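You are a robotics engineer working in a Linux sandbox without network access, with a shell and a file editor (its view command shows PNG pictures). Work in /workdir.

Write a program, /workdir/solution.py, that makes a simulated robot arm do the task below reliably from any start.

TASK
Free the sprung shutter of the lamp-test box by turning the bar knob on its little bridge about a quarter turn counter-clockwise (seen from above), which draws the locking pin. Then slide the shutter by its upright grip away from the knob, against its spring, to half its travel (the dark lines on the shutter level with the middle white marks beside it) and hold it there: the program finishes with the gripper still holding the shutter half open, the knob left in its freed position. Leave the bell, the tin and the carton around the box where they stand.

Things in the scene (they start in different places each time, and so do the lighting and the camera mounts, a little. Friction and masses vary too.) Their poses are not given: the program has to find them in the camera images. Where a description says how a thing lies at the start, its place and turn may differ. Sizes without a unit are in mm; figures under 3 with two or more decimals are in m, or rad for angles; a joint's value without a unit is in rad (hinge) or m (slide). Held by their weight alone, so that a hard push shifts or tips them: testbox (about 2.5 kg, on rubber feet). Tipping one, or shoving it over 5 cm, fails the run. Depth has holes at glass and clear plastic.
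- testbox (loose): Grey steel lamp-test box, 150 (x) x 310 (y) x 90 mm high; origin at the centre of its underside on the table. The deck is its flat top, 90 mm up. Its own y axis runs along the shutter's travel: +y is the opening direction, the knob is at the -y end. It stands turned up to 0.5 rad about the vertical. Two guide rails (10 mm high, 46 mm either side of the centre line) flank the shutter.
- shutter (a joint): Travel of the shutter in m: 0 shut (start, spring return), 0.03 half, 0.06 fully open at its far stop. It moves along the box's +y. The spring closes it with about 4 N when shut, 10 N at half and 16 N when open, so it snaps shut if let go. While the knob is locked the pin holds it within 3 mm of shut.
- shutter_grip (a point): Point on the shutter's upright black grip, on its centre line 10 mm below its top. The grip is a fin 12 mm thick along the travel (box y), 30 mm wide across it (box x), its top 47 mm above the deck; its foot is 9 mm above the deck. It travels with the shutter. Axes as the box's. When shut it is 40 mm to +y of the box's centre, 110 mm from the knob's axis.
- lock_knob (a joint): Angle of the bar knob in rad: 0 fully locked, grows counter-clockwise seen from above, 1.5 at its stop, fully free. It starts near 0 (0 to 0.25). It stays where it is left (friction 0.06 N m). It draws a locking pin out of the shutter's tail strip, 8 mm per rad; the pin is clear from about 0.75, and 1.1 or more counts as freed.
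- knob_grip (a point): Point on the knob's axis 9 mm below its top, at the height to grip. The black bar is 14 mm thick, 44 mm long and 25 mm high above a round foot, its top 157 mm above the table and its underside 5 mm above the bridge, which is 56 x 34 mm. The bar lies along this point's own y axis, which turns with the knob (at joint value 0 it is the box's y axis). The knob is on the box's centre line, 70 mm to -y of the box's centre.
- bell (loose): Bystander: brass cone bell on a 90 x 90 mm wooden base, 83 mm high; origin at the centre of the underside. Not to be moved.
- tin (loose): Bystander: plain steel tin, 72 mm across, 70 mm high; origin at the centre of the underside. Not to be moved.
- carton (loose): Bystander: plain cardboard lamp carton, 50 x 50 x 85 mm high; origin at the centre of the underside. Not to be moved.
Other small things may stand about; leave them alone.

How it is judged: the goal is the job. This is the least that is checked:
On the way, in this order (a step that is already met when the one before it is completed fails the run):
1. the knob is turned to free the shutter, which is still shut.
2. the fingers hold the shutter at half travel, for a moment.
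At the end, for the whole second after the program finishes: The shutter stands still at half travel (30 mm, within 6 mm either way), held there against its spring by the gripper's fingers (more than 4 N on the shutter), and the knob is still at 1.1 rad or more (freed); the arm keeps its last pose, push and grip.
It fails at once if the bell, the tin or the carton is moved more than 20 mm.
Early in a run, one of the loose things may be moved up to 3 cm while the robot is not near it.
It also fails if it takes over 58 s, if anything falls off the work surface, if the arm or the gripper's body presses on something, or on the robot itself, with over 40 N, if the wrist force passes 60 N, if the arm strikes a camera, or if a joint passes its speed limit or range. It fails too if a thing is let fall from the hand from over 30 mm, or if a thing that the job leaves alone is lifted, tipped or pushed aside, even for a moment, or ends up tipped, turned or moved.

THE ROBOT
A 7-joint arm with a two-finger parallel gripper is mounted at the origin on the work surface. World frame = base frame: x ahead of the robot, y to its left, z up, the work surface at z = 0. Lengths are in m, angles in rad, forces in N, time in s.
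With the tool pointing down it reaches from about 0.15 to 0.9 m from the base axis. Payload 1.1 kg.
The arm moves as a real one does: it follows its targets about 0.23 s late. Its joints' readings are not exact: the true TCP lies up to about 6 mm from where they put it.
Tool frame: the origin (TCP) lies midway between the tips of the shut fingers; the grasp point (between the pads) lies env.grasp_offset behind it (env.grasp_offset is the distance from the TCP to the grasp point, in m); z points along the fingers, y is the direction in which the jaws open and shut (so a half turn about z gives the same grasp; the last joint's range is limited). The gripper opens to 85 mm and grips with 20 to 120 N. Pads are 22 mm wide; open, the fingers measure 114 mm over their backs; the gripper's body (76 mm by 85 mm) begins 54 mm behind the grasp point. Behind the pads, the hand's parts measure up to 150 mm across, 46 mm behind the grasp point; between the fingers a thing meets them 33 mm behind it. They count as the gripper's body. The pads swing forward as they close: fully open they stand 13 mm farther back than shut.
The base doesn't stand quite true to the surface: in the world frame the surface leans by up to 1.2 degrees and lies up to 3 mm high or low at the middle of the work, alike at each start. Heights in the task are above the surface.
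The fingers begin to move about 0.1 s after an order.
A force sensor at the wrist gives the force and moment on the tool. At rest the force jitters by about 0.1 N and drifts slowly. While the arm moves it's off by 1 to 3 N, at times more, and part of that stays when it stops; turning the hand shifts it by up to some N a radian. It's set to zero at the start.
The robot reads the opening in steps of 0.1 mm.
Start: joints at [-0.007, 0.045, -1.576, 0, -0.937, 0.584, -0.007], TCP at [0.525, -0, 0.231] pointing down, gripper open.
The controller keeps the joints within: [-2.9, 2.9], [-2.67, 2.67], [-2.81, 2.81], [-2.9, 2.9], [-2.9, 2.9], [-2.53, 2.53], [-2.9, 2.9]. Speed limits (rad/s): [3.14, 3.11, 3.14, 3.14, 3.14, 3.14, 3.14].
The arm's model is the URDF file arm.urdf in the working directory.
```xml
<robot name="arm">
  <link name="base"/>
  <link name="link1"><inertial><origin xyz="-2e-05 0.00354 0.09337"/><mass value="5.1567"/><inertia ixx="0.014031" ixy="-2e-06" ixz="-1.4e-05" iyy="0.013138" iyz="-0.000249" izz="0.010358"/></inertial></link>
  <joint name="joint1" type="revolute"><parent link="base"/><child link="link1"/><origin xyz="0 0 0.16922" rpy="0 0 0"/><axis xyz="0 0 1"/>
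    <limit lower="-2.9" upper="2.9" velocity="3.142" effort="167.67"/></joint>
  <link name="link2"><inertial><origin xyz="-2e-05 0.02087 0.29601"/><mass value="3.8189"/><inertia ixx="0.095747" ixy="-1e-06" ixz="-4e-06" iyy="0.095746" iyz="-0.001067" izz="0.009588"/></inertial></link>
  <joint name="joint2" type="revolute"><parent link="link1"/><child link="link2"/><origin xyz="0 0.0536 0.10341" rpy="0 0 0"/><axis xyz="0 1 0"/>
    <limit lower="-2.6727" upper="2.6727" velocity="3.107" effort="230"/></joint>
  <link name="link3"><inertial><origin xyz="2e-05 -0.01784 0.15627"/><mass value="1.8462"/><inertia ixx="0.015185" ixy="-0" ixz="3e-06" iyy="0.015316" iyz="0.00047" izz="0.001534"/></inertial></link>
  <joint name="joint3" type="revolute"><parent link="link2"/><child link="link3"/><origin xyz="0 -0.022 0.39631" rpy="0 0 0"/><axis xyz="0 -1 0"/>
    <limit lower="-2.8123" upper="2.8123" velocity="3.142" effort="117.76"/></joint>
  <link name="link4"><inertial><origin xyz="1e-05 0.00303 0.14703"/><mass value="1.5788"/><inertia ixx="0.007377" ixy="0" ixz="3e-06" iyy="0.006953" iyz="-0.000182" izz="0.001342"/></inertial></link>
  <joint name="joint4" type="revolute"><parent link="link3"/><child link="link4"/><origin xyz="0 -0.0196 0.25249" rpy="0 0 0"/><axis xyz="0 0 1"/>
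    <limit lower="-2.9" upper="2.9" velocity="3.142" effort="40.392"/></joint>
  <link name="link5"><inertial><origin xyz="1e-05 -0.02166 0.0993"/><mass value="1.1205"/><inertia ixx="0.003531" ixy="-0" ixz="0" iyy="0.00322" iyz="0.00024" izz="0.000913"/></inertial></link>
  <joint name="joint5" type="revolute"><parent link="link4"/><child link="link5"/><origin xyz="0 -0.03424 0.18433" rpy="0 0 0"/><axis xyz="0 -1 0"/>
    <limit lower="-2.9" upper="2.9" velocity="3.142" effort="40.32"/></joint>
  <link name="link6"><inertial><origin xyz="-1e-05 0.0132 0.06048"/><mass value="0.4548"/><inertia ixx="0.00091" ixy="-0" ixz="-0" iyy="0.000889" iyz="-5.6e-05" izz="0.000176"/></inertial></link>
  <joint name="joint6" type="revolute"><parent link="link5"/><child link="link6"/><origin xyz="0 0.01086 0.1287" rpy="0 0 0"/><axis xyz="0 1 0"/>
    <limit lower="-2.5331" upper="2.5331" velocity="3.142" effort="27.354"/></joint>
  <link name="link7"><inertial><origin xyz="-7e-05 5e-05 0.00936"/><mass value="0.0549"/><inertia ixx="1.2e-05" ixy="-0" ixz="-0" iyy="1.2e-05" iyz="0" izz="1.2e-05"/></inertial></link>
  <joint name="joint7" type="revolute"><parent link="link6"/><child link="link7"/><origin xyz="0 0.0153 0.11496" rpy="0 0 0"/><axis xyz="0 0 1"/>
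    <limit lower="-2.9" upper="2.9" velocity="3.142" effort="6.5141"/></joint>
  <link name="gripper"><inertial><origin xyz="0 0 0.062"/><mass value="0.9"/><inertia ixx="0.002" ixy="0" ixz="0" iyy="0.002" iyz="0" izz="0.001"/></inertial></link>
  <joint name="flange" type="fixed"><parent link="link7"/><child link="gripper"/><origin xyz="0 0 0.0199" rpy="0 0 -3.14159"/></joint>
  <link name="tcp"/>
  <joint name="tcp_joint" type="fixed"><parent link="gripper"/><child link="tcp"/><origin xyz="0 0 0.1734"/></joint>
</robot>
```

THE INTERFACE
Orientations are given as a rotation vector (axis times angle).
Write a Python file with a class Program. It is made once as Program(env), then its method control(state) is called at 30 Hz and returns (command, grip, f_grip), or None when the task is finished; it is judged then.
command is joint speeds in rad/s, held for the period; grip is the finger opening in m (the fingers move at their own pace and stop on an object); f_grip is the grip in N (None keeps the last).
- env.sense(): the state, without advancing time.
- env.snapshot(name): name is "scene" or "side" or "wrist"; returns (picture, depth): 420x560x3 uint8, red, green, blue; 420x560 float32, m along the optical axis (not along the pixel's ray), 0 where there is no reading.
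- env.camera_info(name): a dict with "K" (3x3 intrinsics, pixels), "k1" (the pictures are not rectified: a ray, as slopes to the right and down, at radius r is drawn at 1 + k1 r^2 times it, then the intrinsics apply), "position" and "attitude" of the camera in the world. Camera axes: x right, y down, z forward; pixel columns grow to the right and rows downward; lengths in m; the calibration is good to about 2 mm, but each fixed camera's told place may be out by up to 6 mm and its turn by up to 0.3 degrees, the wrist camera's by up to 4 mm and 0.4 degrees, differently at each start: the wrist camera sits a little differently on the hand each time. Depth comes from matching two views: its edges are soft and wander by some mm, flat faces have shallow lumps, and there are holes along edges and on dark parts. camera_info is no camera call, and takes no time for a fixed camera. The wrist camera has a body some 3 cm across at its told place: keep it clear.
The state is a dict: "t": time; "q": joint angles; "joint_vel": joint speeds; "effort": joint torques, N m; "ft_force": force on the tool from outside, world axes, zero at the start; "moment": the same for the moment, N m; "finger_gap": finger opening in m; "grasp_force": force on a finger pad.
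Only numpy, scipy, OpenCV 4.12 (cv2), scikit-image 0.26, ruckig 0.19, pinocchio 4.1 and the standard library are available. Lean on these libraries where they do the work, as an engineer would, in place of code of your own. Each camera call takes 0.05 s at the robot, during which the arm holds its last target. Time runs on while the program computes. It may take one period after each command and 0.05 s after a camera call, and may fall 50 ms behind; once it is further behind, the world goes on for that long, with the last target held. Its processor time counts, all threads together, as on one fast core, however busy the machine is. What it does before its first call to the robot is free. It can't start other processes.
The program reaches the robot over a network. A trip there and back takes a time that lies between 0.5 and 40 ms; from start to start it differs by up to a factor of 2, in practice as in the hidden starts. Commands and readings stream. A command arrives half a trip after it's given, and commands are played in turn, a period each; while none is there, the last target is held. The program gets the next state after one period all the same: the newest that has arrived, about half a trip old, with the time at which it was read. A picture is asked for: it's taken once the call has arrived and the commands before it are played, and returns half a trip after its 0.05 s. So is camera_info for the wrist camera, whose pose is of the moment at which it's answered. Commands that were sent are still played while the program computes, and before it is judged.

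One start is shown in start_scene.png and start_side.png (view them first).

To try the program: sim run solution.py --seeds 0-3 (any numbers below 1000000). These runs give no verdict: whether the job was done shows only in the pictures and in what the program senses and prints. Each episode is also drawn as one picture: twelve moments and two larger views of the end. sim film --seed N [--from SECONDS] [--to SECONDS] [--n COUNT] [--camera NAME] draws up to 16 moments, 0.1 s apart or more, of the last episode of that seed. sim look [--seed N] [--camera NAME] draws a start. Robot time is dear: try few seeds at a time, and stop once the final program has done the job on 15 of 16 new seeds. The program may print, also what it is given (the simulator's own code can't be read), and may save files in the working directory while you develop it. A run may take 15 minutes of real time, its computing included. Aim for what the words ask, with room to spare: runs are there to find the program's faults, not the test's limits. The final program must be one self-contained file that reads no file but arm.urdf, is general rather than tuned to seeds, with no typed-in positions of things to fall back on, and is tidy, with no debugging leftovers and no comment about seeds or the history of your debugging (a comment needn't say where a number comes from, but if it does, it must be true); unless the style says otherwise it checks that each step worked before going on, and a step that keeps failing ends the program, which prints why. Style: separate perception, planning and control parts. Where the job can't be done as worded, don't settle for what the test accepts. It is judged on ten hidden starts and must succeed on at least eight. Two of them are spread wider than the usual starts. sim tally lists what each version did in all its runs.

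```bash
cd /workdir; ls -la; sim --help; nproc; python3 -V
```

View /workdir/start_scene.png

View /workdir/start_side.png

```text
total 676
drwxr-xr-x  3 agent agent   4096 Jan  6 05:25 .
drwxr-xr-x 23 root  root    4096 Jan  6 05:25 ..
-rw-r--r--  1 agent agent   3468 Jan  1  1970 arm.urdf
drwxr-xr-x  2 agent agent   4096 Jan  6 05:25 pics
-rw-r--r--  1 agent agent 299104 Jan  1  1970 start_scene.png
-rw-r--r--  1 agent agent 369205 Jan  1  1970 start_side.png
usage: sim [-h] {run,look,film,tally} ...

positional arguments:
  {run,look,film,tally}

options:
  -h, --help            show this help message and exit
4
Python 3.13.15
```

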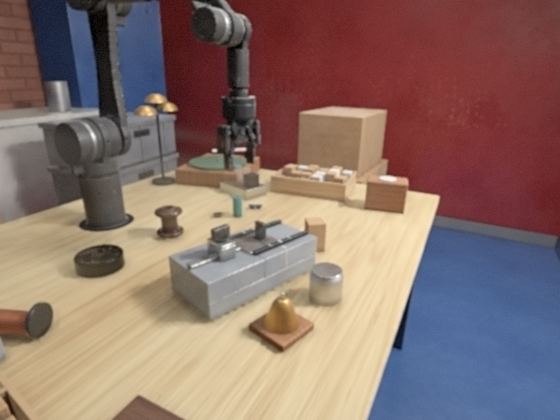

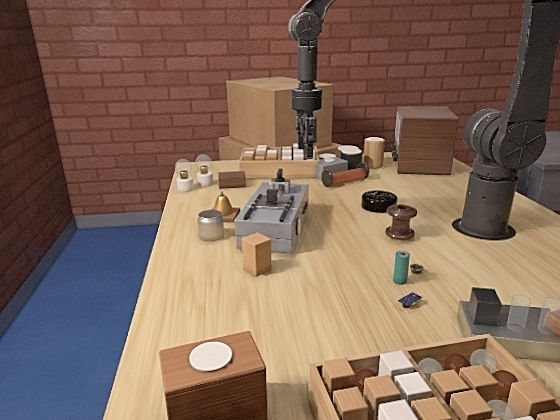

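```bash
cd /workdir; sim run --help; sim look --help; sim film --help; sim look --seed 1 --camera wrist; ls pics; python3 -c "import matplotlib; print(matplotlib.__version__)"
```

```text
usage: sim run [-h] [--seeds SEEDS] [--film] program

positional arguments:
  program

options:
  -h, --help     show this help message and exit
  --seeds SEEDS
  --film
usage: sim look [-h] [--seed SEED] [--camera CAMERA]

options:
  -h, --help       show this help message and exit
  --seed SEED
  --camera CAMERA
usage: sim film [-h] [--seed SEED] [--from START] [--to STOP] [--n N]
                [--camera CAMERA]

options:
  -h, --help       show this help message and exit
  --seed SEED
  --from START
  --to STOP
  --n N
  --camera CAMERA
picture: /workdir/pics/look_1.png
look_1.png
Traceback (most recent call last):
  File "<string>", line 1, in <module>
    import matplotlib; print(matplotlib.__version__)
    ^^^^^^^^^^^^^^^^^
ModuleNotFoundError: No module named 'matplotlib'
```

View /workdir/pics/look_1.png

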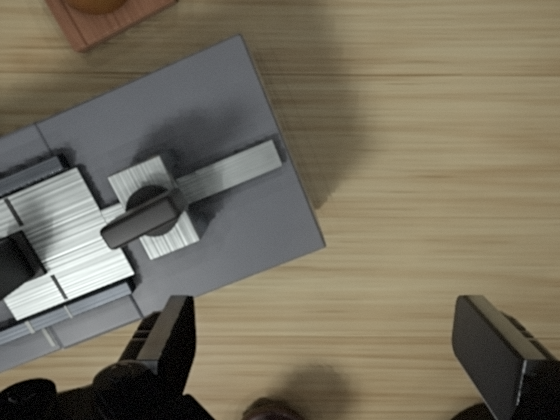

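```bash
cd /workdir; mkdir -p dev; cat > dev/probe.py <<'E'
import numpy as np, pickle, time, os
import pinocchio as pin
class Program:
    def __init__(s, env):
        s.env=env; s.m=pin.buildModelFromUrdf('arm.urdf'); s.d=s.m.createData(); s.f=s.m.getFrameId('tcp')
        s.g=s.run(); s.st=None
    def fk(s,q):
        pin.framesForwardKinematics(s.m,s.d,np.array(q)); return s.d.oMf[s.f].homogeneous.copy()
    def snap(s,n):
        im,d=s.env.snapshot(n); i=s.env.camera_info(n); st=s.env.sense()
        return dict(name=n,im=im,d=d,info=i,st=st,T=s.fk(st['q']))
    def run(s):
        out=[s.snap(n) for n in('scene','side','wrist')]
        print(s.env.grasp_offset, s.st, out[2]['info'], out[2]['T'])
        log=[]
        q=np.array(s.st['q'])
        for k in range(60):
            v=np.array([-0.03,0,0.1,0,0,0])*(np.pi/2*np.sin(np.pi*k/30) if k<30 else 0)
            J=pin.computeFrameJacobian(s.m,s.d,q,s.f,pin.LOCAL_WORLD_ALIGNED)
            dq=np.linalg.pinv(J)@v; q=q+dq/30; log.append((q.copy(),s.st))
            yield dq,0.085,None
        out.append(s.snap('wrist'))
        n=len([f for f in os.listdir('dev') if f.startswith('p_')])
        pickle.dump((out,log),open(f'dev/p_{n}.pkl','wb'))
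    def control(s,st):
        s.st=st
        return next(s.g,None)
E
sim run dev/probe.py --seeds 0-2; ls dev
```

```text
seed 0: ran (3.51 s)
  peaks (forces smoothed over 0.04 s; joint_speed as a share of its limit): {'wrist_N': 0.42, 'joint_speed': 0.06}
  printed:
    0.0187 {'t': 0.0, 'q': array([-7.49913437e-03,  4.51862446e-02, -1.57651330e+00,  7.97650599e-05,
           -9.36942645e-01,  5.84395814e-01, -7.49425963e-03]), 'joint_vel': array([-1.27004063e-03, -5.09204119e-04, -6.56338939e-04, -6.82100525e-05,
            1.76611226e-04,  1.85104264e-03,  1.38001026e-04]), 'effort': array([-1.97246773e-01, -2.86462257e+01,  2.69199231e+01, -7.07895787e-01,
            1.59520962e+00, -2.24216041e-02,  3.39224422e-02]), 'ft_force': array([0., 0., 0.]), 'moment': array([-0.00374321, -0.00242125, -0.00563038]), 'grasp_force': 0.0, 'finger_gap': 0.08541} {'K': array([[433.35272361,   0.        , 280.26018431],
           [  0.        , 433.35272361, 216.05124946],
           [  0.        ,   0.        ,   1.        ]]), 'k1': 0.027650645864222192, 'position': array([0.59742165, 0.01622805, 0.37244306]), 'attitude': array([ 2.06617946, -2.06570886, -0.30327638])} [[ 9.99998920e-01  8.18929635e-07 -1.46980324e-03  5.24564823e-01]
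     [ 9.55062726e-07 -9.99999996e-01  9.26192420e-05  2.23792700e-05]
     [-1.46980316e-03 -9.26205457e-05 -9.99998916e-01  2.30599163e-01]
     [ 0.00000000e+00  0.00000000e+00  0.00000000e+00  1.00000000e+00]]
seed 1: ran (3.52 s)
  peaks (forces smoothed over 0.04 s; joint_speed as a share of its limit): {'wrist_N': 0.43, 'joint_speed': 0.06}
  printed:
    0.0187 {'t': 0.0, 'q': array([-7.49541969e-03,  4.51896489e-02, -1.57651848e+00,  7.60675022e-05,
           -9.36941595e-01,  5.84405639e-01, -7.50160196e-03]), 'joint_vel': array([-1.10006051e-03, -7.75154685e-05,  1.56138189e-03,  9.37384015e-04,
            3.22523309e-04,  9.68713102e-04,  4.71023069e-04]), 'effort': array([-1.92301341e-01, -2.86094270e+01,  2.69376135e+01, -6.64091035e-01,
            1.62798945e+00, -8.28831989e-03,  3.33462733e-02]), 'ft_force': array([0., 0., 0.]), 'moment': array([ 0.00555612, -0.01271214,  0.00376102]), 'grasp_force': 0.0, 'finger_gap': 0.08541} {'K': array([[433.35272361,   0.        , 280.26018431],
           [  0.        , 433.35272361, 216.05124946],
           [  0.        ,   0.        ,   1.        ]]), 'k1': 0.027650645864222192, 'position': array([0.59742179, 0.01623066, 0.37243986]), 'attitude': array([ 2.06617946, -2.06570886, -0.30327638])} [[ 9.99998930e-01 -6.44030612e-06 -1.46270718e-03  5.24569015e-01]
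     [-6.30890753e-06 -9.99999996e-01  8.98370547e-05  1.84413062e-05]
     [-1.46270776e-03 -8.98277305e-05 -9.99998926e-01  2.30599464e-01]
     [ 0.00000000e+00  0.00000000e+00  0.00000000e+00  1.00000000e+00]]
seed 2: ran (3.52 s)
  peaks (forces smoothed over 0.04 s; joint_speed as a share of its limit): {'wrist_N': 0.42, 'joint_speed': 0.06}
  printed:
    0.0187 {'t': 0.0, 'q': array([-7.49041974e-03,  4.51897760e-02, -1.57651609e+00,  7.94186559e-05,
           -9.36945637e-01,  5.84408619e-01, -7.49912635e-03]), 'joint_vel': array([ 0.00061697,  0.00038627,  0.00100295, -0.00091564,  0.00017903,
            0.0003756 ,  0.00011171]), 'effort': array([-1.97910636e-01, -2.86432040e+01,  2.68826150e+01, -7.08297174e-01,
            1.60529102e+00, -1.99241277e-02, -5.88118469e-03]), 'ft_force': array([0., 0., 0.]), 'moment': array([ 0.00139929,  0.00730018, -0.00397595]), 'grasp_force': 0.0, 'finger_gap': 0.08541} {'K': array([[433.35272361,   0.        , 280.26018431],
           [  0.        , 433.35272361, 216.05124946],
           [  0.        ,   0.        ,   1.        ]]), 'k1': 0.027650645864222192, 'position': array([0.59742433, 0.01623425, 0.37243583]), 'attitude': array([ 2.06617946, -2.06570886, -0.30327638])} [[ 9.99998918e-01 -5.87813306e-06 -1.47079833e-03  5.24564902e-01]
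     [-5.75218810e-06 -9.99999996e-01  8.56345569e-05  1.80679141e-05]
     [-1.47079882e-03 -8.56260039e-05 -9.99998915e-01  2.30597795e-01]
     [ 0.00000000e+00  0.00000000e+00  0.00000000e+00  1.00000000e+00]]
seed 0 drawn, picture: /workdir/pics/film_3_0.png
seed 1 drawn, picture: /workdir/pics/film_3_1.png
seed 2 drawn, picture: /workdir/pics/film_3_2.png
3 run
p_0.pkl
p_1.pkl
p_2.pkl
probe.py
```

```bash
cd /workdir; cat > dev/v.py <<'E'
import pickle,numpy as np,cv2
from scipy.spatial.transform import Rotation as R
np.set_printoptions(precision=4,suppress=True,linewidth=150)
def cloud(s):
    K=s['info']['K'];k1=s['info']['k1'];v,u=np.mgrid[:420,:560]
    xd=(u-K[0,2])/K[0,0];yd=(v-K[1,2])/K[1,1];x,y=xd,yd
    for _ in range(6):
        f=1+k1*(x*x+y*y);x=xd/f;y=yd/f
    P=np.dstack([x,y,np.ones_like(x)])*s['d'][...,None]
    return P@R.from_rotvec(s['info']['attitude']).as_matrix().T+s['info']['position']
if __name__=='__main__':
  for n in range(3):
    out,log=pickle.load(open(f'dev/p_{n}.pkl','rb'))
    rows=[]
    for s in out:
        z=cloud(s)[...,2]; c=cv2.applyColorMap(np.clip((z+.01)/.18*255,0,255).astype('u1'),cv2.COLORMAP_TURBO); c[s['d']==0]=0
        rows.append(np.vstack([s['im'][...,::-1],c])); print(s['name'],s['info']['position'],s['info']['K'][0],s['info']['k1'],s['st']['t'])
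        if s['name']=='wrist':
            C=np.eye(4);C[:3,:3]=R.from_rotvec(s['info']['attitude']).as_matrix();C[:3,3]=s['info']['position'];print(np.linalg.inv(s['T'])@C)
    cv2.imwrite(f'dev/v{n}.png',np.hstack(rows))
  for q,st in log[::3]: print(round(st['t'],2),q[[1,2,4]],st['q'][[1,2,4]],st['ft_force'])
E
python3 dev/v.py
```

View /workdir/dev/v0.png

View /workdir/dev/v2.png

```text
scene [ 0.9948 -0.7262  0.4494] [363.3324   0.     282.8233] -0.03349517360322893 0.05
side [0.756  1.1078 0.5703] [452.7344   0.     276.9434] 0.05161888174080421 0.1083
wrist [0.5974 0.0162 0.3724] [433.3527   0.     280.2602] 0.027650645864222192 0.1583
[[ 0.0001 -0.9585 -0.285   0.0726]
 [ 1.      0.0004 -0.001  -0.0162]
 [ 0.001  -0.285   0.9585 -0.1419]
 [ 0.      0.      0.      1.    ]]
wrist [0.5671 0.0162 0.473 ] [433.3527   0.     280.2602] 0.027650645864222192 2.2167
[[ 0.0001 -0.9585 -0.285   0.0726]
 [ 1.      0.0004 -0.001  -0.0162]
 [ 0.001  -0.285   0.9585 -0.1419]
 [ 0.      0.      0.      1.    ]]
scene [ 1.0107 -0.747   0.4486] [363.3324   0.     282.8233] -0.03349517360322893 0.05
side [0.7396 1.1104 0.5747] [452.7344   0.     276.9434] 0.05161888174080421 0.1
wrist [0.5974 0.0162 0.3724] [433.3527   0.     280.2602] 0.027650645864222192 0.1583
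[[ 0.0001 -0.9585 -0.2849  0.0726]
 [ 1.      0.0004 -0.001  -0.0162]
 [ 0.001  -0.2849  0.9585 -0.1419]
 [ 0.      0.      0.      1.    ]]
wrist [0.5671 0.0162 0.473 ] [433.3527   0.     280.2602] 0.027650645864222192 2.2083
[[ 0.0001 -0.9585 -0.285   0.0726]
 [ 1.      0.0004 -0.001  -0.0162]
 [ 0.001  -0.285   0.9585 -0.1419]
 [ 0.      0.      0.      1.    ]]
scene [ 0.9831 -0.7207  0.4437] [363.3324   0.     282.8233] -0.03349517360322893 0.05
side [0.7411 1.1187 0.5787] [452.7344   0.     276.9434] 0.05161888174080421 0.1083
wrist [0.5974 0.0162 0.3724] [433.3527   0.     280.2602] 0.027650645864222192 0.1583
[[ 0.0001 -0.9585 -0.2849  0.0727]
 [ 1.      0.0004 -0.001  -0.0162]
 [ 0.001  -0.2849  0.9585 -0.1419]
 [ 0.      0.      0.      1.    ]]
wrist [0.5671 0.0162 0.473 ] [433.3527   0.     280.2602] 0.027650645864222192 2.2167
[[ 0.0001 -0.9585 -0.285   0.0726]
 [ 1.      0.0004 -0.001  -0.0162]
 [ 0.001  -0.285   0.9585 -0.1419]
 [ 0.      0.      0.      1.    ]]
0.0 [ 0.0452 -1.5765 -0.9369] [ 0.0452 -1.5765 -0.9369] [0. 0. 0.]
0.26 [ 0.0414 -1.5737 -0.9399] [ 0.0452 -1.5761 -0.9369] [ 0.1906 -0.25   -0.0599]
0.36 [ 0.0323 -1.5666 -0.947 ] [ 0.045  -1.5754 -0.9369] [-0.1378 -0.2649 -0.3431]
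0.46 [ 0.0193 -1.5555 -0.9574] [ 0.042  -1.573  -0.9384] [ 0.3878 -0.1372 -0.9807]
0.56 [ 0.0041 -1.5411 -0.97  ] [ 0.0345 -1.5672 -0.9449] [ 0.4899  0.5234 -0.1815]
0.66 [-0.0113 -1.5242 -0.9834] [ 0.0232 -1.5577 -0.9539] [-0.0466  0.9536 -0.2888]
0.76 [-0.0254 -1.5064 -0.9961] [ 0.0094 -1.5449 -0.9651] [ 0.3957 -0.6577 -0.6029]
0.86 [-0.037  -1.4897 -1.0071] [-0.0052 -1.5296 -0.9773] [ 1.2432 -0.3225 -0.048 ]
0.96 [-0.0454 -1.4761 -1.0154] [-0.0192 -1.513  -0.9895] [-0.1767  0.0001  1.5484]
1.06 [-0.0502 -1.4676 -1.0204] [-0.0312 -1.4969 -1.0005] [-0.4381 -0.785   0.6865]
1.16 [-0.0513 -1.4653 -1.0216] [-0.0405 -1.4832 -1.0094] [-0.573  -0.6692  0.6785]
1.26 [-0.0513 -1.4653 -1.0216] [-0.0465 -1.4735 -1.0155] [-0.3331 -0.5792  0.1283]
1.36 [-0.0513 -1.4653 -1.0216] [-0.0495 -1.4685 -1.0188] [-0.3549 -0.4825 -0.6597]
1.46 [-0.0513 -1.4653 -1.0216] [-0.0505 -1.4666 -1.0204] [ 0.7332 -0.0515 -0.5827]
1.56 [-0.0513 -1.4653 -1.0216] [-0.0509 -1.4657 -1.0211] [ 0.2637 -0.0755 -0.5373]
1.66 [-0.0513 -1.4653 -1.0216] [-0.0512 -1.4652 -1.0213] [-0.001  -0.425  -0.1986]
1.76 [-0.0513 -1.4653 -1.0216] [-0.0514 -1.4649 -1.0215] [ 0.3538 -0.7023 -0.3529]
1.86 [-0.0513 -1.4653 -1.0216] [-0.0516 -1.4647 -1.0215] [-0.1227 -0.5029 -0.4777]
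1.96 [-0.0513 -1.4653 -1.0216] [-0.0517 -1.4646 -1.0215] [-0.0712 -0.2549 -0.348 ]
2.06 [-0.0513 -1.4653 -1.0216] [-0.0518 -1.4646 -1.0216] [ 0.2841 -0.5025 -0.4903]
```

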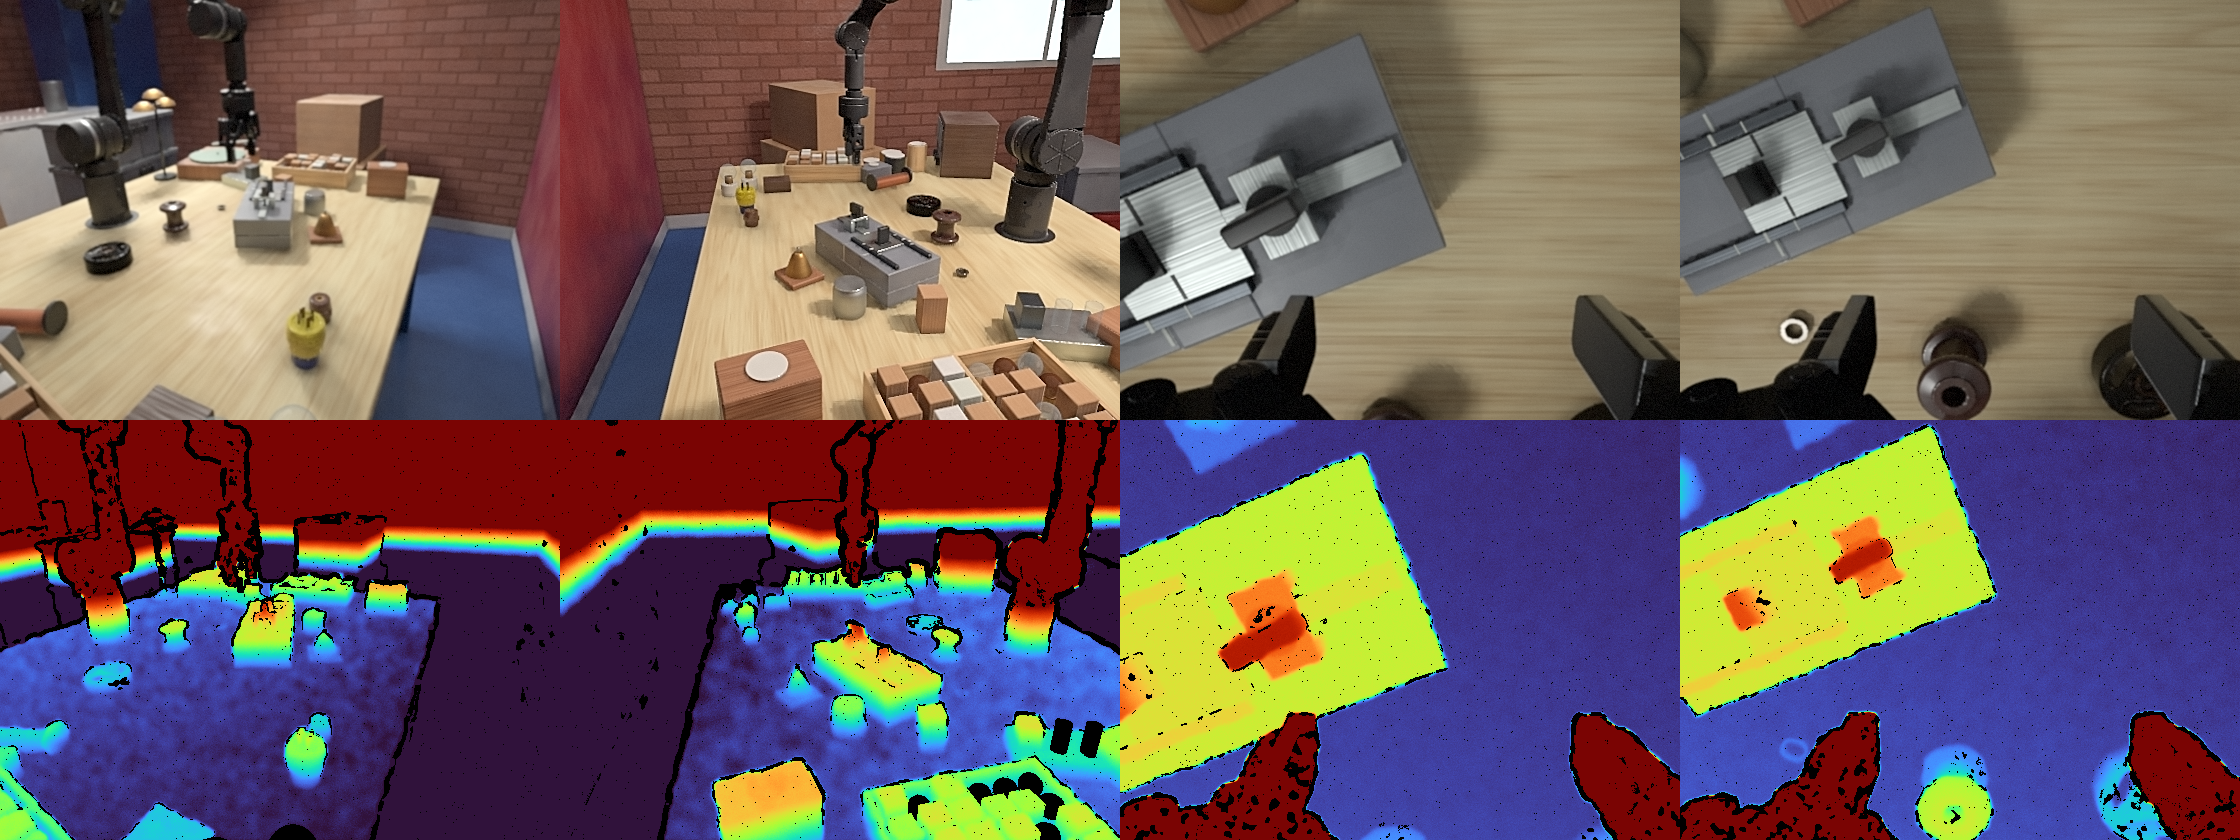

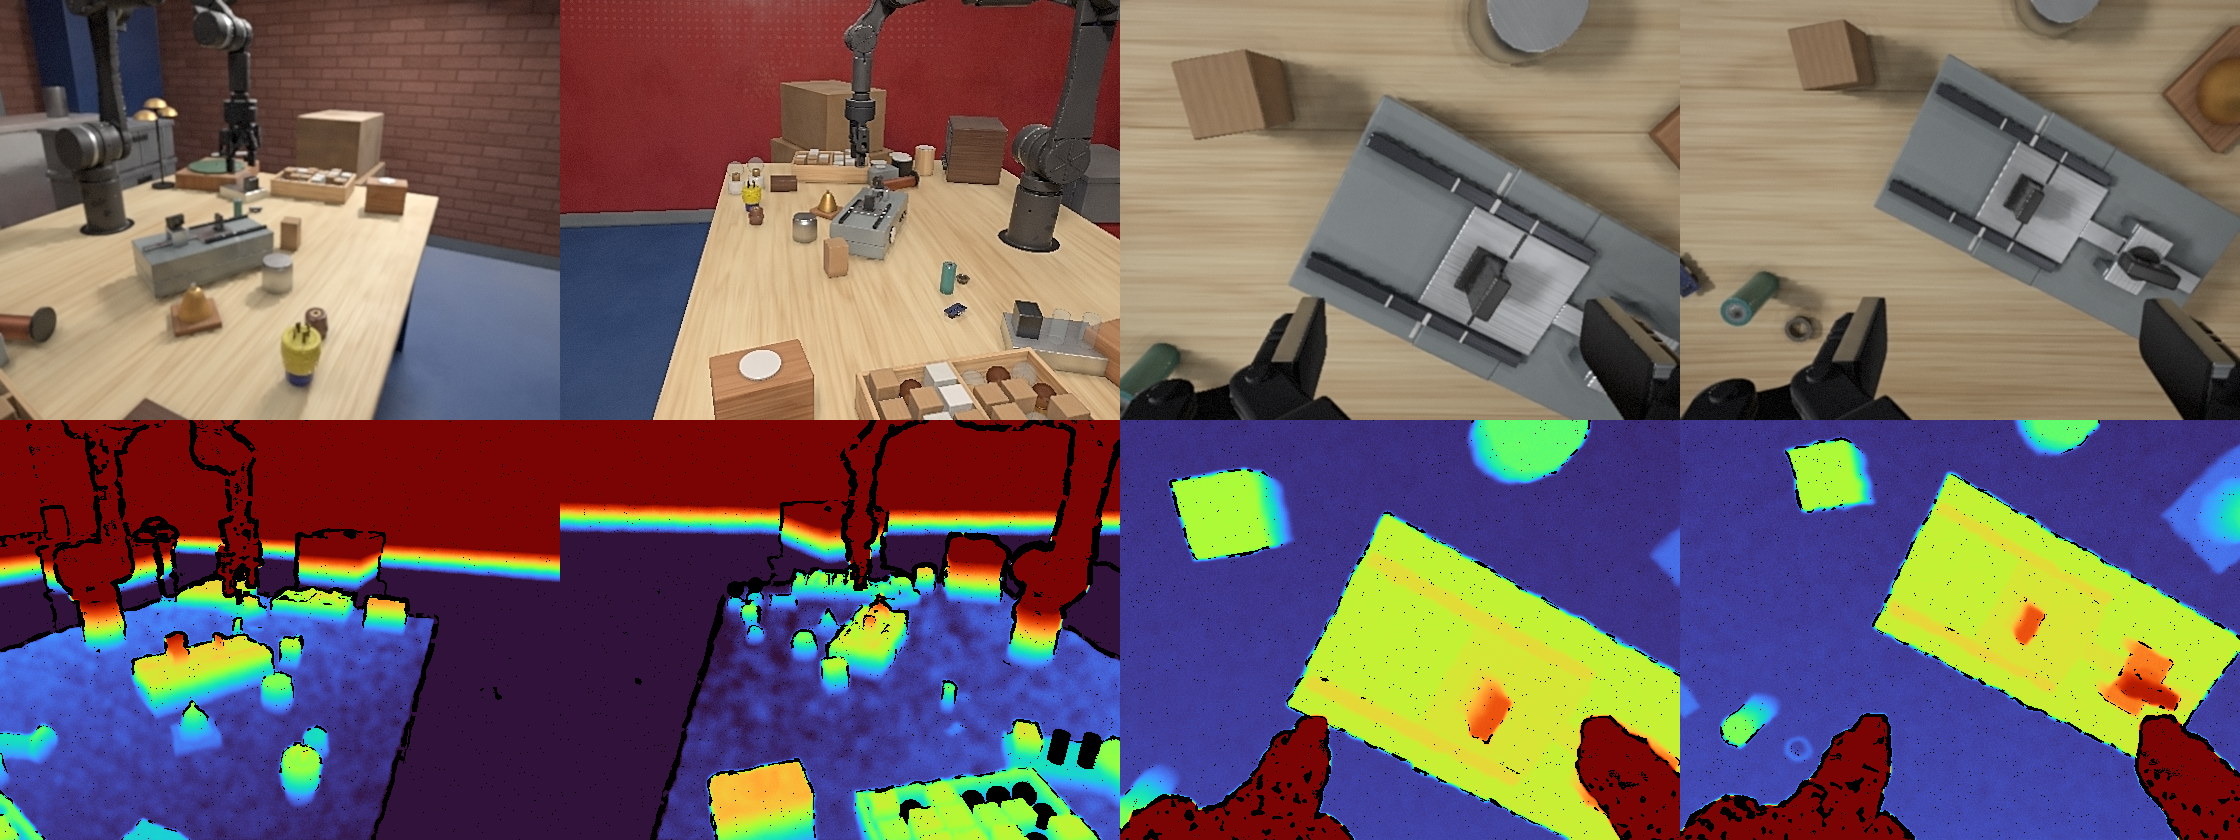

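```bash
cd /workdir; cat > solution.py <<'E'
"""Free the shutter of the lamp-test box with its knob, then hold the shutter half open.

Perception turns pictures into poses, planning turns poses into tool targets, control
follows the targets, and Program strings the steps together and checks each of them.

The deck frame has its origin at the centre of the box's top and the box's own axes.
"""
from dataclasses import dataclass

import cv2
import numpy as np
import pinocchio as pin
import ruckig
from scipy import ndimage, optimize

cv2.setNumThreads(1)

PERIOD = 1 / 30

# The box, in the deck frame.
DECK_HEIGHT = 0.090
DECK_HALF = np.array([0.075, 0.155])
KNOB_TOP = np.array([0.0, -0.070, 0.067])
BAR_SIZE = np.array([0.014, 0.044])
FIN_TOP = np.array([0.0, 0.040, 0.047])
FIN_SIZE = np.array([0.012, 0.030])
HALF_TRAVEL = 0.030


class StepFailed(Exception):
    """A step did not have its intended result."""


def turn_z(angle):
    return pin.rpy.rpyToMatrix(0.0, 0.0, angle)


def to_frame(frame, points):
    """World points expressed in `frame`."""
    return (points - frame.translation) @ frame.rotation


# ---------------------------------------------------------------------- perception

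class View:
    """One picture, with the world point of each pixel (NaN where there is no depth)."""

    def __init__(self, env, name):
        self.picture, depth = env.snapshot(name)
        info = env.camera_info(name)
        self.matrix = np.asarray(info["K"], float)
        self.distortion = np.array([info["k1"], 0.0, 0.0, 0.0])
        self.pose = pin.SE3(pin.exp3(np.asarray(info["attitude"], float)),
                            np.asarray(info["position"], float))
        rows, cols = np.indices(depth.shape, dtype=np.float32)
        slopes = cv2.undistortPoints(np.dstack([cols, rows]).reshape(-1, 1, 2),
                                     self.matrix, self.distortion).reshape(*depth.shape, 2)
        rays = np.dstack([slopes, np.ones_like(depth)])
        local = rays * np.where(depth > 0, depth, np.nan)[..., None]
        self.points = local @ self.pose.rotation.T + self.pose.translation

    def brightness_at(self, points):
        """Grey values where a 2-D grid of world points appears; NaN outside the picture."""
        local = to_frame(self.pose, points).reshape(-1, 3)
        pixels, _ = cv2.projectPoints(local, np.zeros(3), np.zeros(3), self.matrix, self.distortion)
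        pixels = pixels.reshape(*points.shape[:2], 2).astype(np.float32)
        grey = cv2.cvtColor(self.picture, cv2.COLOR_RGB2GRAY).astype(np.float32)
        return cv2.remap(grey, pixels, None, cv2.INTER_LINEAR, borderValue=np.nan)


def fit_plane(points, bands):
    """Fit z = a x + b y + c, from the median level, to the points within ever tighter bands."""
    if len(points) < 200:
        raise StepFailed("too few depth readings on a flat face")
    design = np.column_stack([points[:, :2], np.ones(len(points))])
    plane = np.array([0.0, 0.0, np.median(points[:, 2])])
    for band in bands:
        near = np.abs(design @ plane - points[:, 2]) < band
        plane = np.linalg.lstsq(design[near], points[near, 2], rcond=None)[0]
    return plane


def search_deck(views):
    """Rough deck frame, up to a half turn: the best match of its outline in a height map."""
    cell, corner, shape = 0.005, np.array([0.1, -0.7]), (180, 280)
    points = np.vstack([view.points.reshape(-1, 3) for view in views])
    index = (points[:, :2] - corner) / cell
    inside = np.all((index >= 0) & (index < shape), axis=1) & (np.abs(points[:, 2] - 0.08) < 0.11)
    points, index = points[inside], index[inside].astype(int)
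    table = fit_plane(points[points[:, 2] < 0.03][::10], (0.02, 0.01, 0.006))
    heights = np.full(shape, -np.inf)
    np.maximum.at(heights, tuple(index.T), points[:, 2] - points[:, :2] @ table[:2] - table[2])
    level = np.abs(heights - DECK_HEIGHT - 0.003) < 0.014
    low = np.isfinite(heights) & (heights < DECK_HEIGHT - 0.025)
    evidence = level.astype(np.float32) - low

    offsets = np.moveaxis(np.mgrid[-42:43, -42:43], 0, -1) * cell
    best_score, best = 0.0, None
    for yaw in np.radians(np.arange(-90, 90, 3)):
        outside = np.max(np.abs(offsets @ turn_z(yaw)[:2, :2]) - DECK_HALF, axis=-1)
        template = np.select([outside < 0, outside < 0.02], [1.0, -1.0]).astype(np.float32)
        scores = cv2.filter2D(evidence, -1, template, borderType=cv2.BORDER_CONSTANT)
        _, score, _, (col, row) = cv2.minMaxLoc(scores)
        if score > best_score:
            best_score, best = score, (corner + (np.array([row, col]) + 0.5) * cell, yaw)
    if best_score < 0.4 * np.prod(2 * DECK_HALF / cell):
        raise StepFailed("nothing shaped like the box is in view")
    centre, yaw = best
    return pin.SE3(turn_z(yaw), np.append(centre, centre @ table[:2] + table[2] + DECK_HEIGHT))


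def fit_deck(view):
    """Deck frame from a wrist view of the whole box: its plane, its edges and its knob end."""
    deck = search_deck([view])
    local = to_frame(deck, view.points)
    on_deck = np.all(np.abs(local) < [*DECK_HALF, 0.015], axis=-1)
    a, b, c = fit_plane(local[on_deck][::3], (0.005, 0.003, 0.002, 0.0015))
    tilt = pin.Quaternion.FromTwoVectors(np.array([0.0, 0.0, 1.0]), np.array([-a, -b, 1.0]))
    deck = deck * pin.SE3(tilt.matrix(), np.array([0.0, 0.0, c]))

    local = to_frame(deck, view.points)
    by_drop = ndimage.binary_dilation(local[..., 2] < -0.02, iterations=4)
    edge = local[by_drop & np.all(np.abs(local) < [*(DECK_HALF + 0.02), 0.004], axis=-1)][:, :2]
    if len(edge) < 300:
        raise StepFailed("the deck's edges are not visible")

    def off_outline(p):
        return np.max(np.abs((edge - p[:2]) @ turn_z(p[2])[:2, :2]) - DECK_HALF, axis=1) - p[3]

    fit = optimize.least_squares(off_outline, np.zeros(4), loss="cauchy", f_scale=0.002)
    x, y, yaw, swell = fit.x
    if abs(swell) > 0.006 or np.median(np.abs(fit.fun)) > 0.003:
        raise StepFailed("the outline in view is not the deck's")
    deck = deck * pin.SE3(turn_z(yaw), np.array([x, y, 0.0]))

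    ends = [deck, deck * pin.SE3(turn_z(np.pi), np.zeros(3))]
    knob_hits = [np.sum(np.all(np.abs(to_frame(end, view.points) - KNOB_TOP) < [0.025, 0.025, 0.008],
                               axis=-1)) for end in ends]
    if max(knob_hits) < 50:
        raise StepFailed("no knob is visible on the deck")
    return ends[int(np.argmax(knob_hits))]


def find_top(view, deck, expected, size, name):
    """Centre (world) of the oblong top face near `expected` (deck frame), and the angle of
    its long side from the deck's y axis, up to a half turn."""
    cell, reach = 0.001, 0.045
    local = to_frame(deck, view.points).reshape(-1, 3) - expected
    local = local[np.all(np.abs(local) < [reach, reach, 0.010], axis=1)]
    if len(local) < 100:
        raise StepFailed(f"the {name} is not where it should be")
    height = np.percentile(local[:, 2], 70)
    face = local[local[:, 2] > height - 0.004]
    mask = np.zeros((round(2 * reach / cell) + 1,) * 2, bool)
    mask[tuple(np.round((face[:, :2] + reach) / cell).astype(int).T)] = True
    labels, _ = ndimage.label(ndimage.binary_closing(mask, iterations=3))
    blob = labels == 1 + np.argmax(np.bincount(labels.ravel(), minlength=2)[1:])
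    cells = np.argwhere(ndimage.binary_fill_holes(blob)) * cell - reach
    if len(cells) < 0.4 * np.prod(size / cell):
        raise StepFailed(f"too little of the {name} is visible")
    spread, axes = np.linalg.eigh(np.cov(cells.T))
    if np.any(np.abs(np.sqrt(12 * spread) - size) > 0.010):
        raise StepFailed(f"what stands at the {name}'s place has the wrong size")
    centre = deck.act(expected + np.append(cells.mean(axis=0), height))
    return centre, np.arctan2(-axes[0, 1], axes[1, 1])


def find_knob(view, deck):
    """Centre of the knob's top (world) and the knob's angle."""
    centre, angle = find_top(view, deck, KNOB_TOP, BAR_SIZE, "knob")
    return centre, (angle + np.pi / 4) % np.pi - np.pi / 4


def find_fin(view, deck):
    """Centre of the top of the shut shutter's grip (world)."""
    return find_top(view, deck, FIN_TOP, FIN_SIZE, "shutter's grip")[0]


def read_travel(view, deck):
    return HALF_TRAVEL


# ------------------------------------------------------------------------ planning

SURVEY_HEIGHT = 0.23    # TCP above the deck when the whole box is in view
HOVER = 0.035           # TCP above a top face for a close look
KNOB_OVERLAP = 0.016    # how far the fingertips reach down the bar, short of its round foot
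FIN_OVERLAP = 0.025     # how far they reach down the fin
KNOB_GOAL = 1.42        # just short of the stop
KNOB_FREE = 1.25        # least angle accepted as freed
TOOL_DOWN = np.diag([1.0, -1.0, -1.0])


def tool_pose(deck, point, height, turn):
    """Tool pointing into the deck, `height` above `point`; at turn 0 the jaws move along the travel."""
    return pin.SE3(deck.rotation @ turn_z(turn) @ TOOL_DOWN, point + height * deck.rotation[:, 2])


def facing_turn(deck):
    """Of the two equal grasps across the fin, the turn that has the camera facing away from
    the base. The last joint then has room for a quarter turn either way."""
    return 0.0 if deck.rotation[:2, 0] @ deck.translation[:2] > 0 else np.pi


def knob_turn(deck, knob_angle):
    """Tool turn that puts the jaws across the bar."""
    return facing_turn(deck) + knob_angle - np.pi / 2


@dataclass(frozen=True)
class Pace:
    speed: float
    acceleration: float
    spin: float
    spin_acceleration: float


TRAVEL = Pace(0.25, 0.6, 1.8, 4.0)
APPROACH = Pace(0.05, 0.2, 0.8, 2.0)
CONTACT = Pace(0.02, 0.08, 0.6, 1.5)


def straight_path(start, goal, pace):
    """Tool poses, one a period, along a jerk-limited straight move."""
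    shift = goal.translation - start.translation
    twist = pin.log3(start.rotation.T @ goal.rotation)
    extent = np.maximum([np.linalg.norm(shift), np.linalg.norm(twist)], 1e-3)
    acceleration = np.min([pace.acceleration, pace.spin_acceleration] / extent)
    request = ruckig.InputParameter(1)
    request.current_position, request.target_position = [0.0], [1.0]
    request.max_velocity = [np.min([pace.speed, pace.spin] / extent)]
    request.max_acceleration, request.max_jerk = [acceleration], [6 * acceleration]
    timing = ruckig.Trajectory(1)
    ruckig.Ruckig(1).calculate(request, timing)
    for t in np.arange(PERIOD, timing.duration + PERIOD, PERIOD):
        share = timing.at_time(min(t, timing.duration))[0][0]
        yield pin.SE3(start.rotation @ pin.exp3(share * twist), start.translation + share * shift)


# ------------------------------------------------------------------------- control

OPEN_GAP = 0.085
APPROACH_GAP = 0.045
KNOB_GRIP = 25.0
FIN_GRIP = 50.0


class Arm:
    """Cartesian control. Each motion is a generator of one command a period."""

    MAX_JOINT_SPEED = 2.4
    LIMIT_MARGIN = 0.05
    ADMITTANCE = 0.0003     # m/s of giving way per N of side force
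    FORCE_DEADBAND = 2.5

    def __init__(self):
        self.model = pin.buildModelFromUrdf("arm.urdf")
        self.data = self.model.createData()
        self.tcp = self.model.getFrameId("tcp")
        self.state = self.target = None
        self.gap, self.grip = OPEN_GAP, KNOB_GRIP
        self.force_zero = np.zeros(3)

    def update(self, state):
        self.state = state
        if self.target is None:
            self.target = np.array(state["q"])

    def pose_at(self, q):
        pin.framesForwardKinematics(self.model, self.data, np.asarray(q))
        return self.data.oMf[self.tcp].copy()

    @property
    def pose(self):
        """The commanded tool pose."""
        return self.pose_at(self.target)

    @property
    def force(self):
        return self.state["ft_force"] - self.force_zero

    def command_to(self, pose):
        """The command that takes the joint target to `pose` within a period."""
        q = self.target.copy()
        for _ in range(2):
            error = pin.log6(self.pose_at(q).actInv(pose)).vector
            jacobian = pin.computeFrameJacobian(self.model, self.data, q, self.tcp, pin.LOCAL)
            q += jacobian.T @ np.linalg.solve(jacobian @ jacobian.T + 1e-5 * np.eye(6), error)
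        if np.any(np.abs(q) > self.model.upperPositionLimit - self.LIMIT_MARGIN):
            raise StepFailed("a joint would reach the end of its range")
        speeds = (q - self.target) / PERIOD
        speeds /= max(1.0, np.max(np.abs(speeds)) / self.MAX_JOINT_SPEED)
        self.target = self.target + speeds * PERIOD
        return speeds, self.gap, self.grip

    def follow(self, poses, force_limit, give=()):
        """Follow tool poses, giving way to forces along the orthogonal unit vectors `give`."""
        offset = np.zeros(3)
        for pose in poses:
            if np.linalg.norm(self.force) > force_limit:
                raise StepFailed(f"the hand met {np.linalg.norm(self.force):.0f} N")
            for axis in give:
                push = self.force @ axis
                excess = push - np.clip(push, -self.FORCE_DEADBAND, self.FORCE_DEADBAND)
                offset += axis * excess * self.ADMITTANCE * PERIOD
            yield self.command_to(pin.SE3(pose.rotation, pose.translation + offset))

    def hold(self, seconds, force_limit=np.inf, give=()):
        yield from self.follow([self.pose] * round(seconds / PERIOD), force_limit, give)

    def move(self, goal, pace, force_limit=25.0, give=(), settle=0.5):
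        """Move straight to `goal` and wait `settle` seconds for the arm to catch up."""
        poses = [*straight_path(self.pose, goal, pace), *[goal] * round(settle / PERIOD)]
        yield from self.follow(poses, force_limit, give)

    def zero_force(self):
        samples = []
        for command in self.hold(0.2):
            samples.append(self.state["ft_force"])
            yield command
        self.force_zero = np.mean(samples, axis=0)

    def grasp(self, thickness, grip, name):
        """Shut the jaws on a fixed part, letting the hand centre itself on it."""
        yield from self.zero_force()
        self.gap, self.grip = 0.0, grip
        yield from self.hold(1.5, 35.0, give=[self.pose.rotation[:, 1]])
        self.check_grasp(thickness, name)

    def check_grasp(self, thickness, name):
        gap = self.state["finger_gap"]
        if abs(gap - thickness) > 0.004 or self.state["grasp_force"] < 5.0:
            raise StepFailed(f"the fingers do not hold the {name} (gap {1000 * gap:.1f} mm)")

    def release_and_rise(self, height):
        """Open the jaws and back away along the fingers."""
        self.gap = max(self.gap, APPROACH_GAP)
        yield from self.hold(0.7)
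        goal = self.pose * pin.SE3(np.eye(3), np.array([0.0, 0.0, -height]))
        yield from self.move(goal, TRAVEL, np.inf, settle=0.1)
        self.gap = OPEN_GAP
        yield from self.hold(0.5)
        yield from self.zero_force()


# ------------------------------------------------------------------------ the task

class Program:
    ATTEMPTS = 3
    BOX_MOVED = 0.010           # a part this far from its surveyed place calls for a new survey
    TRAVEL_TOLERANCE = 0.0015

    def __init__(self, env):
        self.env = env
        self.arm = Arm()
        self.deck = None
        self.camera_error = np.zeros(3)     # what the wrist camera adds to a point, in tool axes
        self.steps = self.run()

    def control(self, state):
        self.arm.update(state)
        return next(self.steps, None)

    def run(self):
        try:
            yield from self.attempt(self.free_knob, "freeing the knob")
            yield from self.attempt(self.open_shutter, "opening the shutter")
        except StepFailed as failure:
            print(f"Gave up: {failure}")

    def attempt(self, step, name):
        """Run a step; after a failure let go, find the box anew and try again."""
        for _ in range(self.ATTEMPTS):
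            try:
                if self.deck is None:
                    yield from self.survey()
                yield from step()
                return
            except StepFailed as failure:
                print(f"{name}: {failure}")
                self.deck = None
                yield from self.arm.release_and_rise(HOVER + FIN_OVERLAP)
        raise StepFailed(f"{name} failed {self.ATTEMPTS} times")

    def survey(self):
        """Find the box with the fixed cameras, then measure it from above."""
        rough = search_deck([View(self.env, "scene"), View(self.env, "side")])
        yield from self.arm.move(tool_pose(rough, rough.translation, SURVEY_HEIGHT, facing_turn(rough)),
                                 TRAVEL)
        self.deck = fit_deck(View(self.env, "wrist"))

    def locate_knob(self):
        """Look at the knob from two opposite turns of the hand. The error of the camera's
        mount turns with the hand, so the mean is free of it and the difference measures it."""
        deck, sightings = self.deck, []
        expected = deck.act(KNOB_TOP)
        for turn in (np.pi / 2, 0.0, -np.pi / 2):
            hover = tool_pose(deck, expected, HOVER, facing_turn(deck) + turn)
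            yield from self.arm.move(hover, TRAVEL, settle=0.5 if turn else 0.0)
            if turn:
                sightings.append(find_knob(View(self.env, "wrist"), deck))
        (first, first_angle), (second, second_angle) = sightings
        centre = (first + second) / 2
        if max(np.linalg.norm(centre - expected), np.linalg.norm(second - centre)) > self.BOX_MOVED:
            raise StepFailed("the box has moved")
        self.camera_error = self.arm.pose.rotation.T @ (second - centre)
        return centre, (first_angle + second_angle) / 2

    def descend(self, goal):
        self.arm.gap = APPROACH_GAP
        yield from self.arm.zero_force()
        yield from self.arm.move(goal, APPROACH, force_limit=10.0)

    def free_knob(self):
        arm, deck = self.arm, self.deck
        centre, angle = yield from self.locate_knob()
        yield from arm.move(tool_pose(deck, centre, HOVER / 2, knob_turn(deck, angle)), TRAVEL, settle=0.2)
        yield from self.descend(tool_pose(deck, centre, -KNOB_OVERLAP, knob_turn(deck, angle)))
        yield from arm.grasp(BAR_SIZE[0], KNOB_GRIP, "knob")
        turned = tool_pose(deck, arm.pose.translation, 0.0, knob_turn(deck, KNOB_GOAL))
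        yield from arm.move(turned, CONTACT, force_limit=30.0, give=deck.rotation.T[:2])
        yield from arm.release_and_rise(HOVER + KNOB_OVERLAP)
        _, angle = find_knob(View(self.env, "wrist"), deck)
        if angle < KNOB_FREE:
            raise StepFailed(f"the knob stands at only {angle:.2f} rad")
        print(f"Knob freed, at {angle:.2f} rad.")

    def open_shutter(self):
        arm, deck = self.arm, self.deck
        turn, expected = facing_turn(deck), deck.act(FIN_TOP)
        clear_of_knob = KNOB_TOP[2] - FIN_TOP[2] + HOVER
        yield from arm.move(tool_pose(deck, expected, clear_of_knob, turn), TRAVEL)
        centre = find_fin(View(self.env, "wrist"), deck) - arm.pose.rotation @ self.camera_error
        yield from arm.move(tool_pose(deck, centre, HOVER / 2, turn), TRAVEL, settle=0.2)
        yield from self.descend(tool_pose(deck, centre, -FIN_OVERLAP, turn))
        yield from arm.grasp(FIN_SIZE[0], FIN_GRIP, "shutter's grip")

        across, along = deck.rotation.T[:2]
        travel = 0.0
        for _ in range(self.ATTEMPTS):
            goal = tool_pose(deck, arm.pose.translation + (HALF_TRAVEL - travel) * along, 0.0, turn)
            yield from arm.move(goal, CONTACT, force_limit=24.0, give=[across], settle=0.8)
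            arm.check_grasp(FIN_SIZE[0], "shutter's grip")
            travel = read_travel(View(self.env, "wrist"), deck)
            if abs(travel - HALF_TRAVEL) < self.TRAVEL_TOLERANCE:
                print(f"Holding the shutter at {1000 * travel:.1f} mm against {-arm.force @ along:.1f} N.")
                return
        raise StepFailed(f"the shutter stands at {1000 * travel:.1f} mm")
E
cat > dev/off.py <<'E'
import sys,pickle,time,numpy as np
sys.path.insert(0,'.')
import solution as S, pinocchio as pin
np.set_printoptions(precision=4,suppress=True,linewidth=170)
class E:
    def __init__(s,r): s.r=r
    def snapshot(s,n): return s.r['im'],s.r['d']
    def camera_info(s,n): return s.r['info']
def V(r): return S.View(E(r),'x')
def show(d): return d.translation,pin.rpy.matrixToRpy(d.rotation)
if __name__=='__main__':
  for n in range(3):
    out,_=pickle.load(open(f'dev/p_{n}.pkl','rb'))
    t=time.time();v=[V(r) for r in out];print('t',time.time()-t)
    t=time.time();print(show(S.search_deck(v[:2])),time.time()-t)
    try:
        t=time.time();d=S.fit_deck(v[3]);print(show(d),time.time()-t)
        for w in v[2:]:
            c,a=S.find_knob(w,d);print(S.to_frame(d,c),a,S.to_frame(d,S.find_fin(w,d)))
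    except S.StepFailed as e: print(e)
E
python3 dev/off.py
```

```text
t 0.10735177993774414
(array([0.5025, 0.1525, 0.0926]), array([ 0.    , -0.    ,  0.4189])) 0.17868518829345703
(array([0.5024, 0.1559, 0.0912]), array([0.0125, 0.0125, 0.386 ])) 0.19361591339111328
too little of the shutter's grip is visible
t 0.08520793914794922
(array([ 0.5525, -0.1325,  0.0958]), array([ 0.    ,  0.    , -0.9425])) 0.1608569622039795
(array([ 0.5509, -0.1275,  0.0888]), array([-0.0052,  0.013 , -0.9743])) 0.19153308868408203
the knob is not where it should be
t 0.08025240898132324
(array([ 0.4575, -0.0675,  0.0923]), array([ 0.    ,  0.    , -0.4712])) 0.16264963150024414
(array([ 0.456 , -0.0746,  0.0902]), array([-0.004 ,  0.0156, -0.4898])) 0.19366049766540527
the knob is not where it should be
```

View /workdir/dev/v1.png

```bash
cd /workdir; cat > dev/o2.py <<'E'
from off import *
for n in range(3):
    out,_=pickle.load(open(f'dev/p_{n}.pkl','rb'));v=[V(r) for r in out];d=S.fit_deck(v[3])
    for w in v[2:]:
        try: c,a=S.find_knob(w,d);print(n,'knob',S.to_frame(d,c),a)
        except S.StepFailed as e: print(e)
        try: print(n,'fin',S.to_frame(d,S.find_fin(w,d)))
        except S.StepFailed as e: print(e)
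E
python3 dev/o2.py
```

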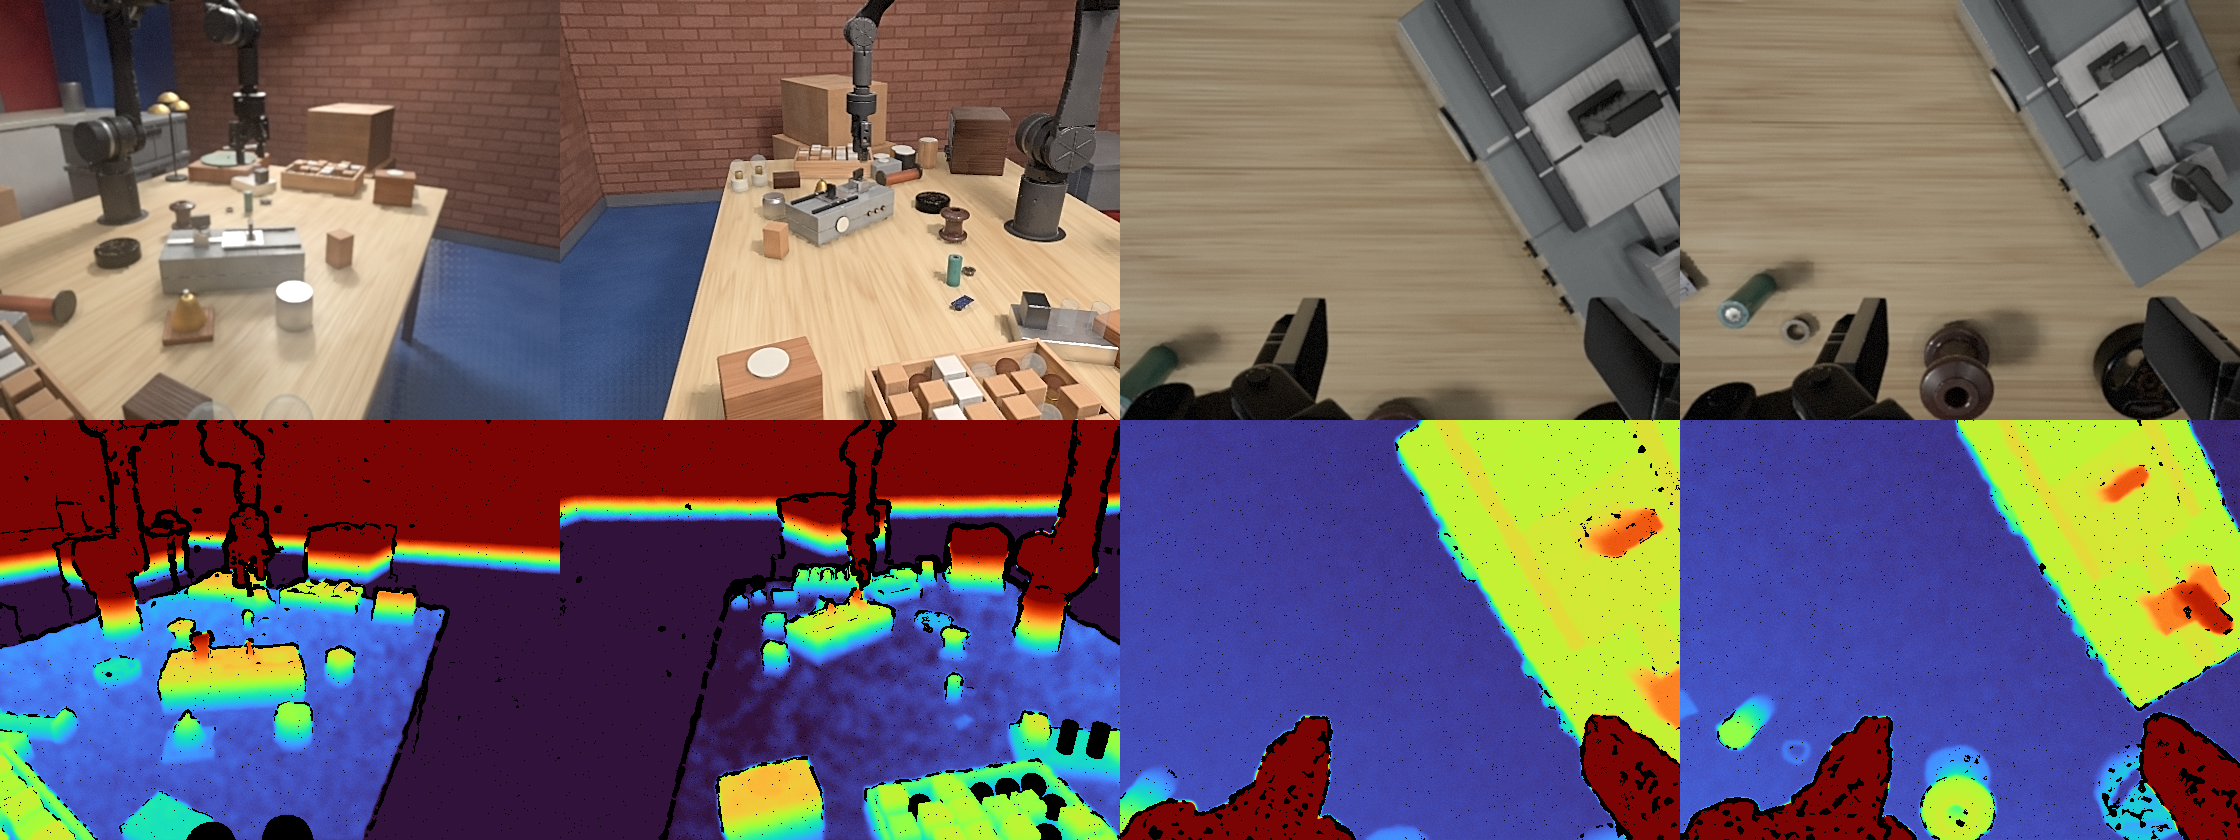

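```text
0 knob [-0.0012 -0.0703  0.0668] 0.0870376736182552
too little of the shutter's grip is visible
0 knob [ 0.0002 -0.0711  0.0669] 0.09265254016812619
0 fin [-0.0011  0.0399  0.0467]
the knob is not where it should be
1 fin [0.0005 0.0375 0.0463]
1 knob [ 0.0004 -0.0711  0.0664] 0.22572226179440413
1 fin [0.0003 0.0385 0.0466]
the knob is not where it should be
2 fin [-0.0015  0.0405  0.0463]
2 knob [-0.0005 -0.0669  0.0666] 0.1371655644321058
2 fin [-0.0002  0.0407  0.0469]
```

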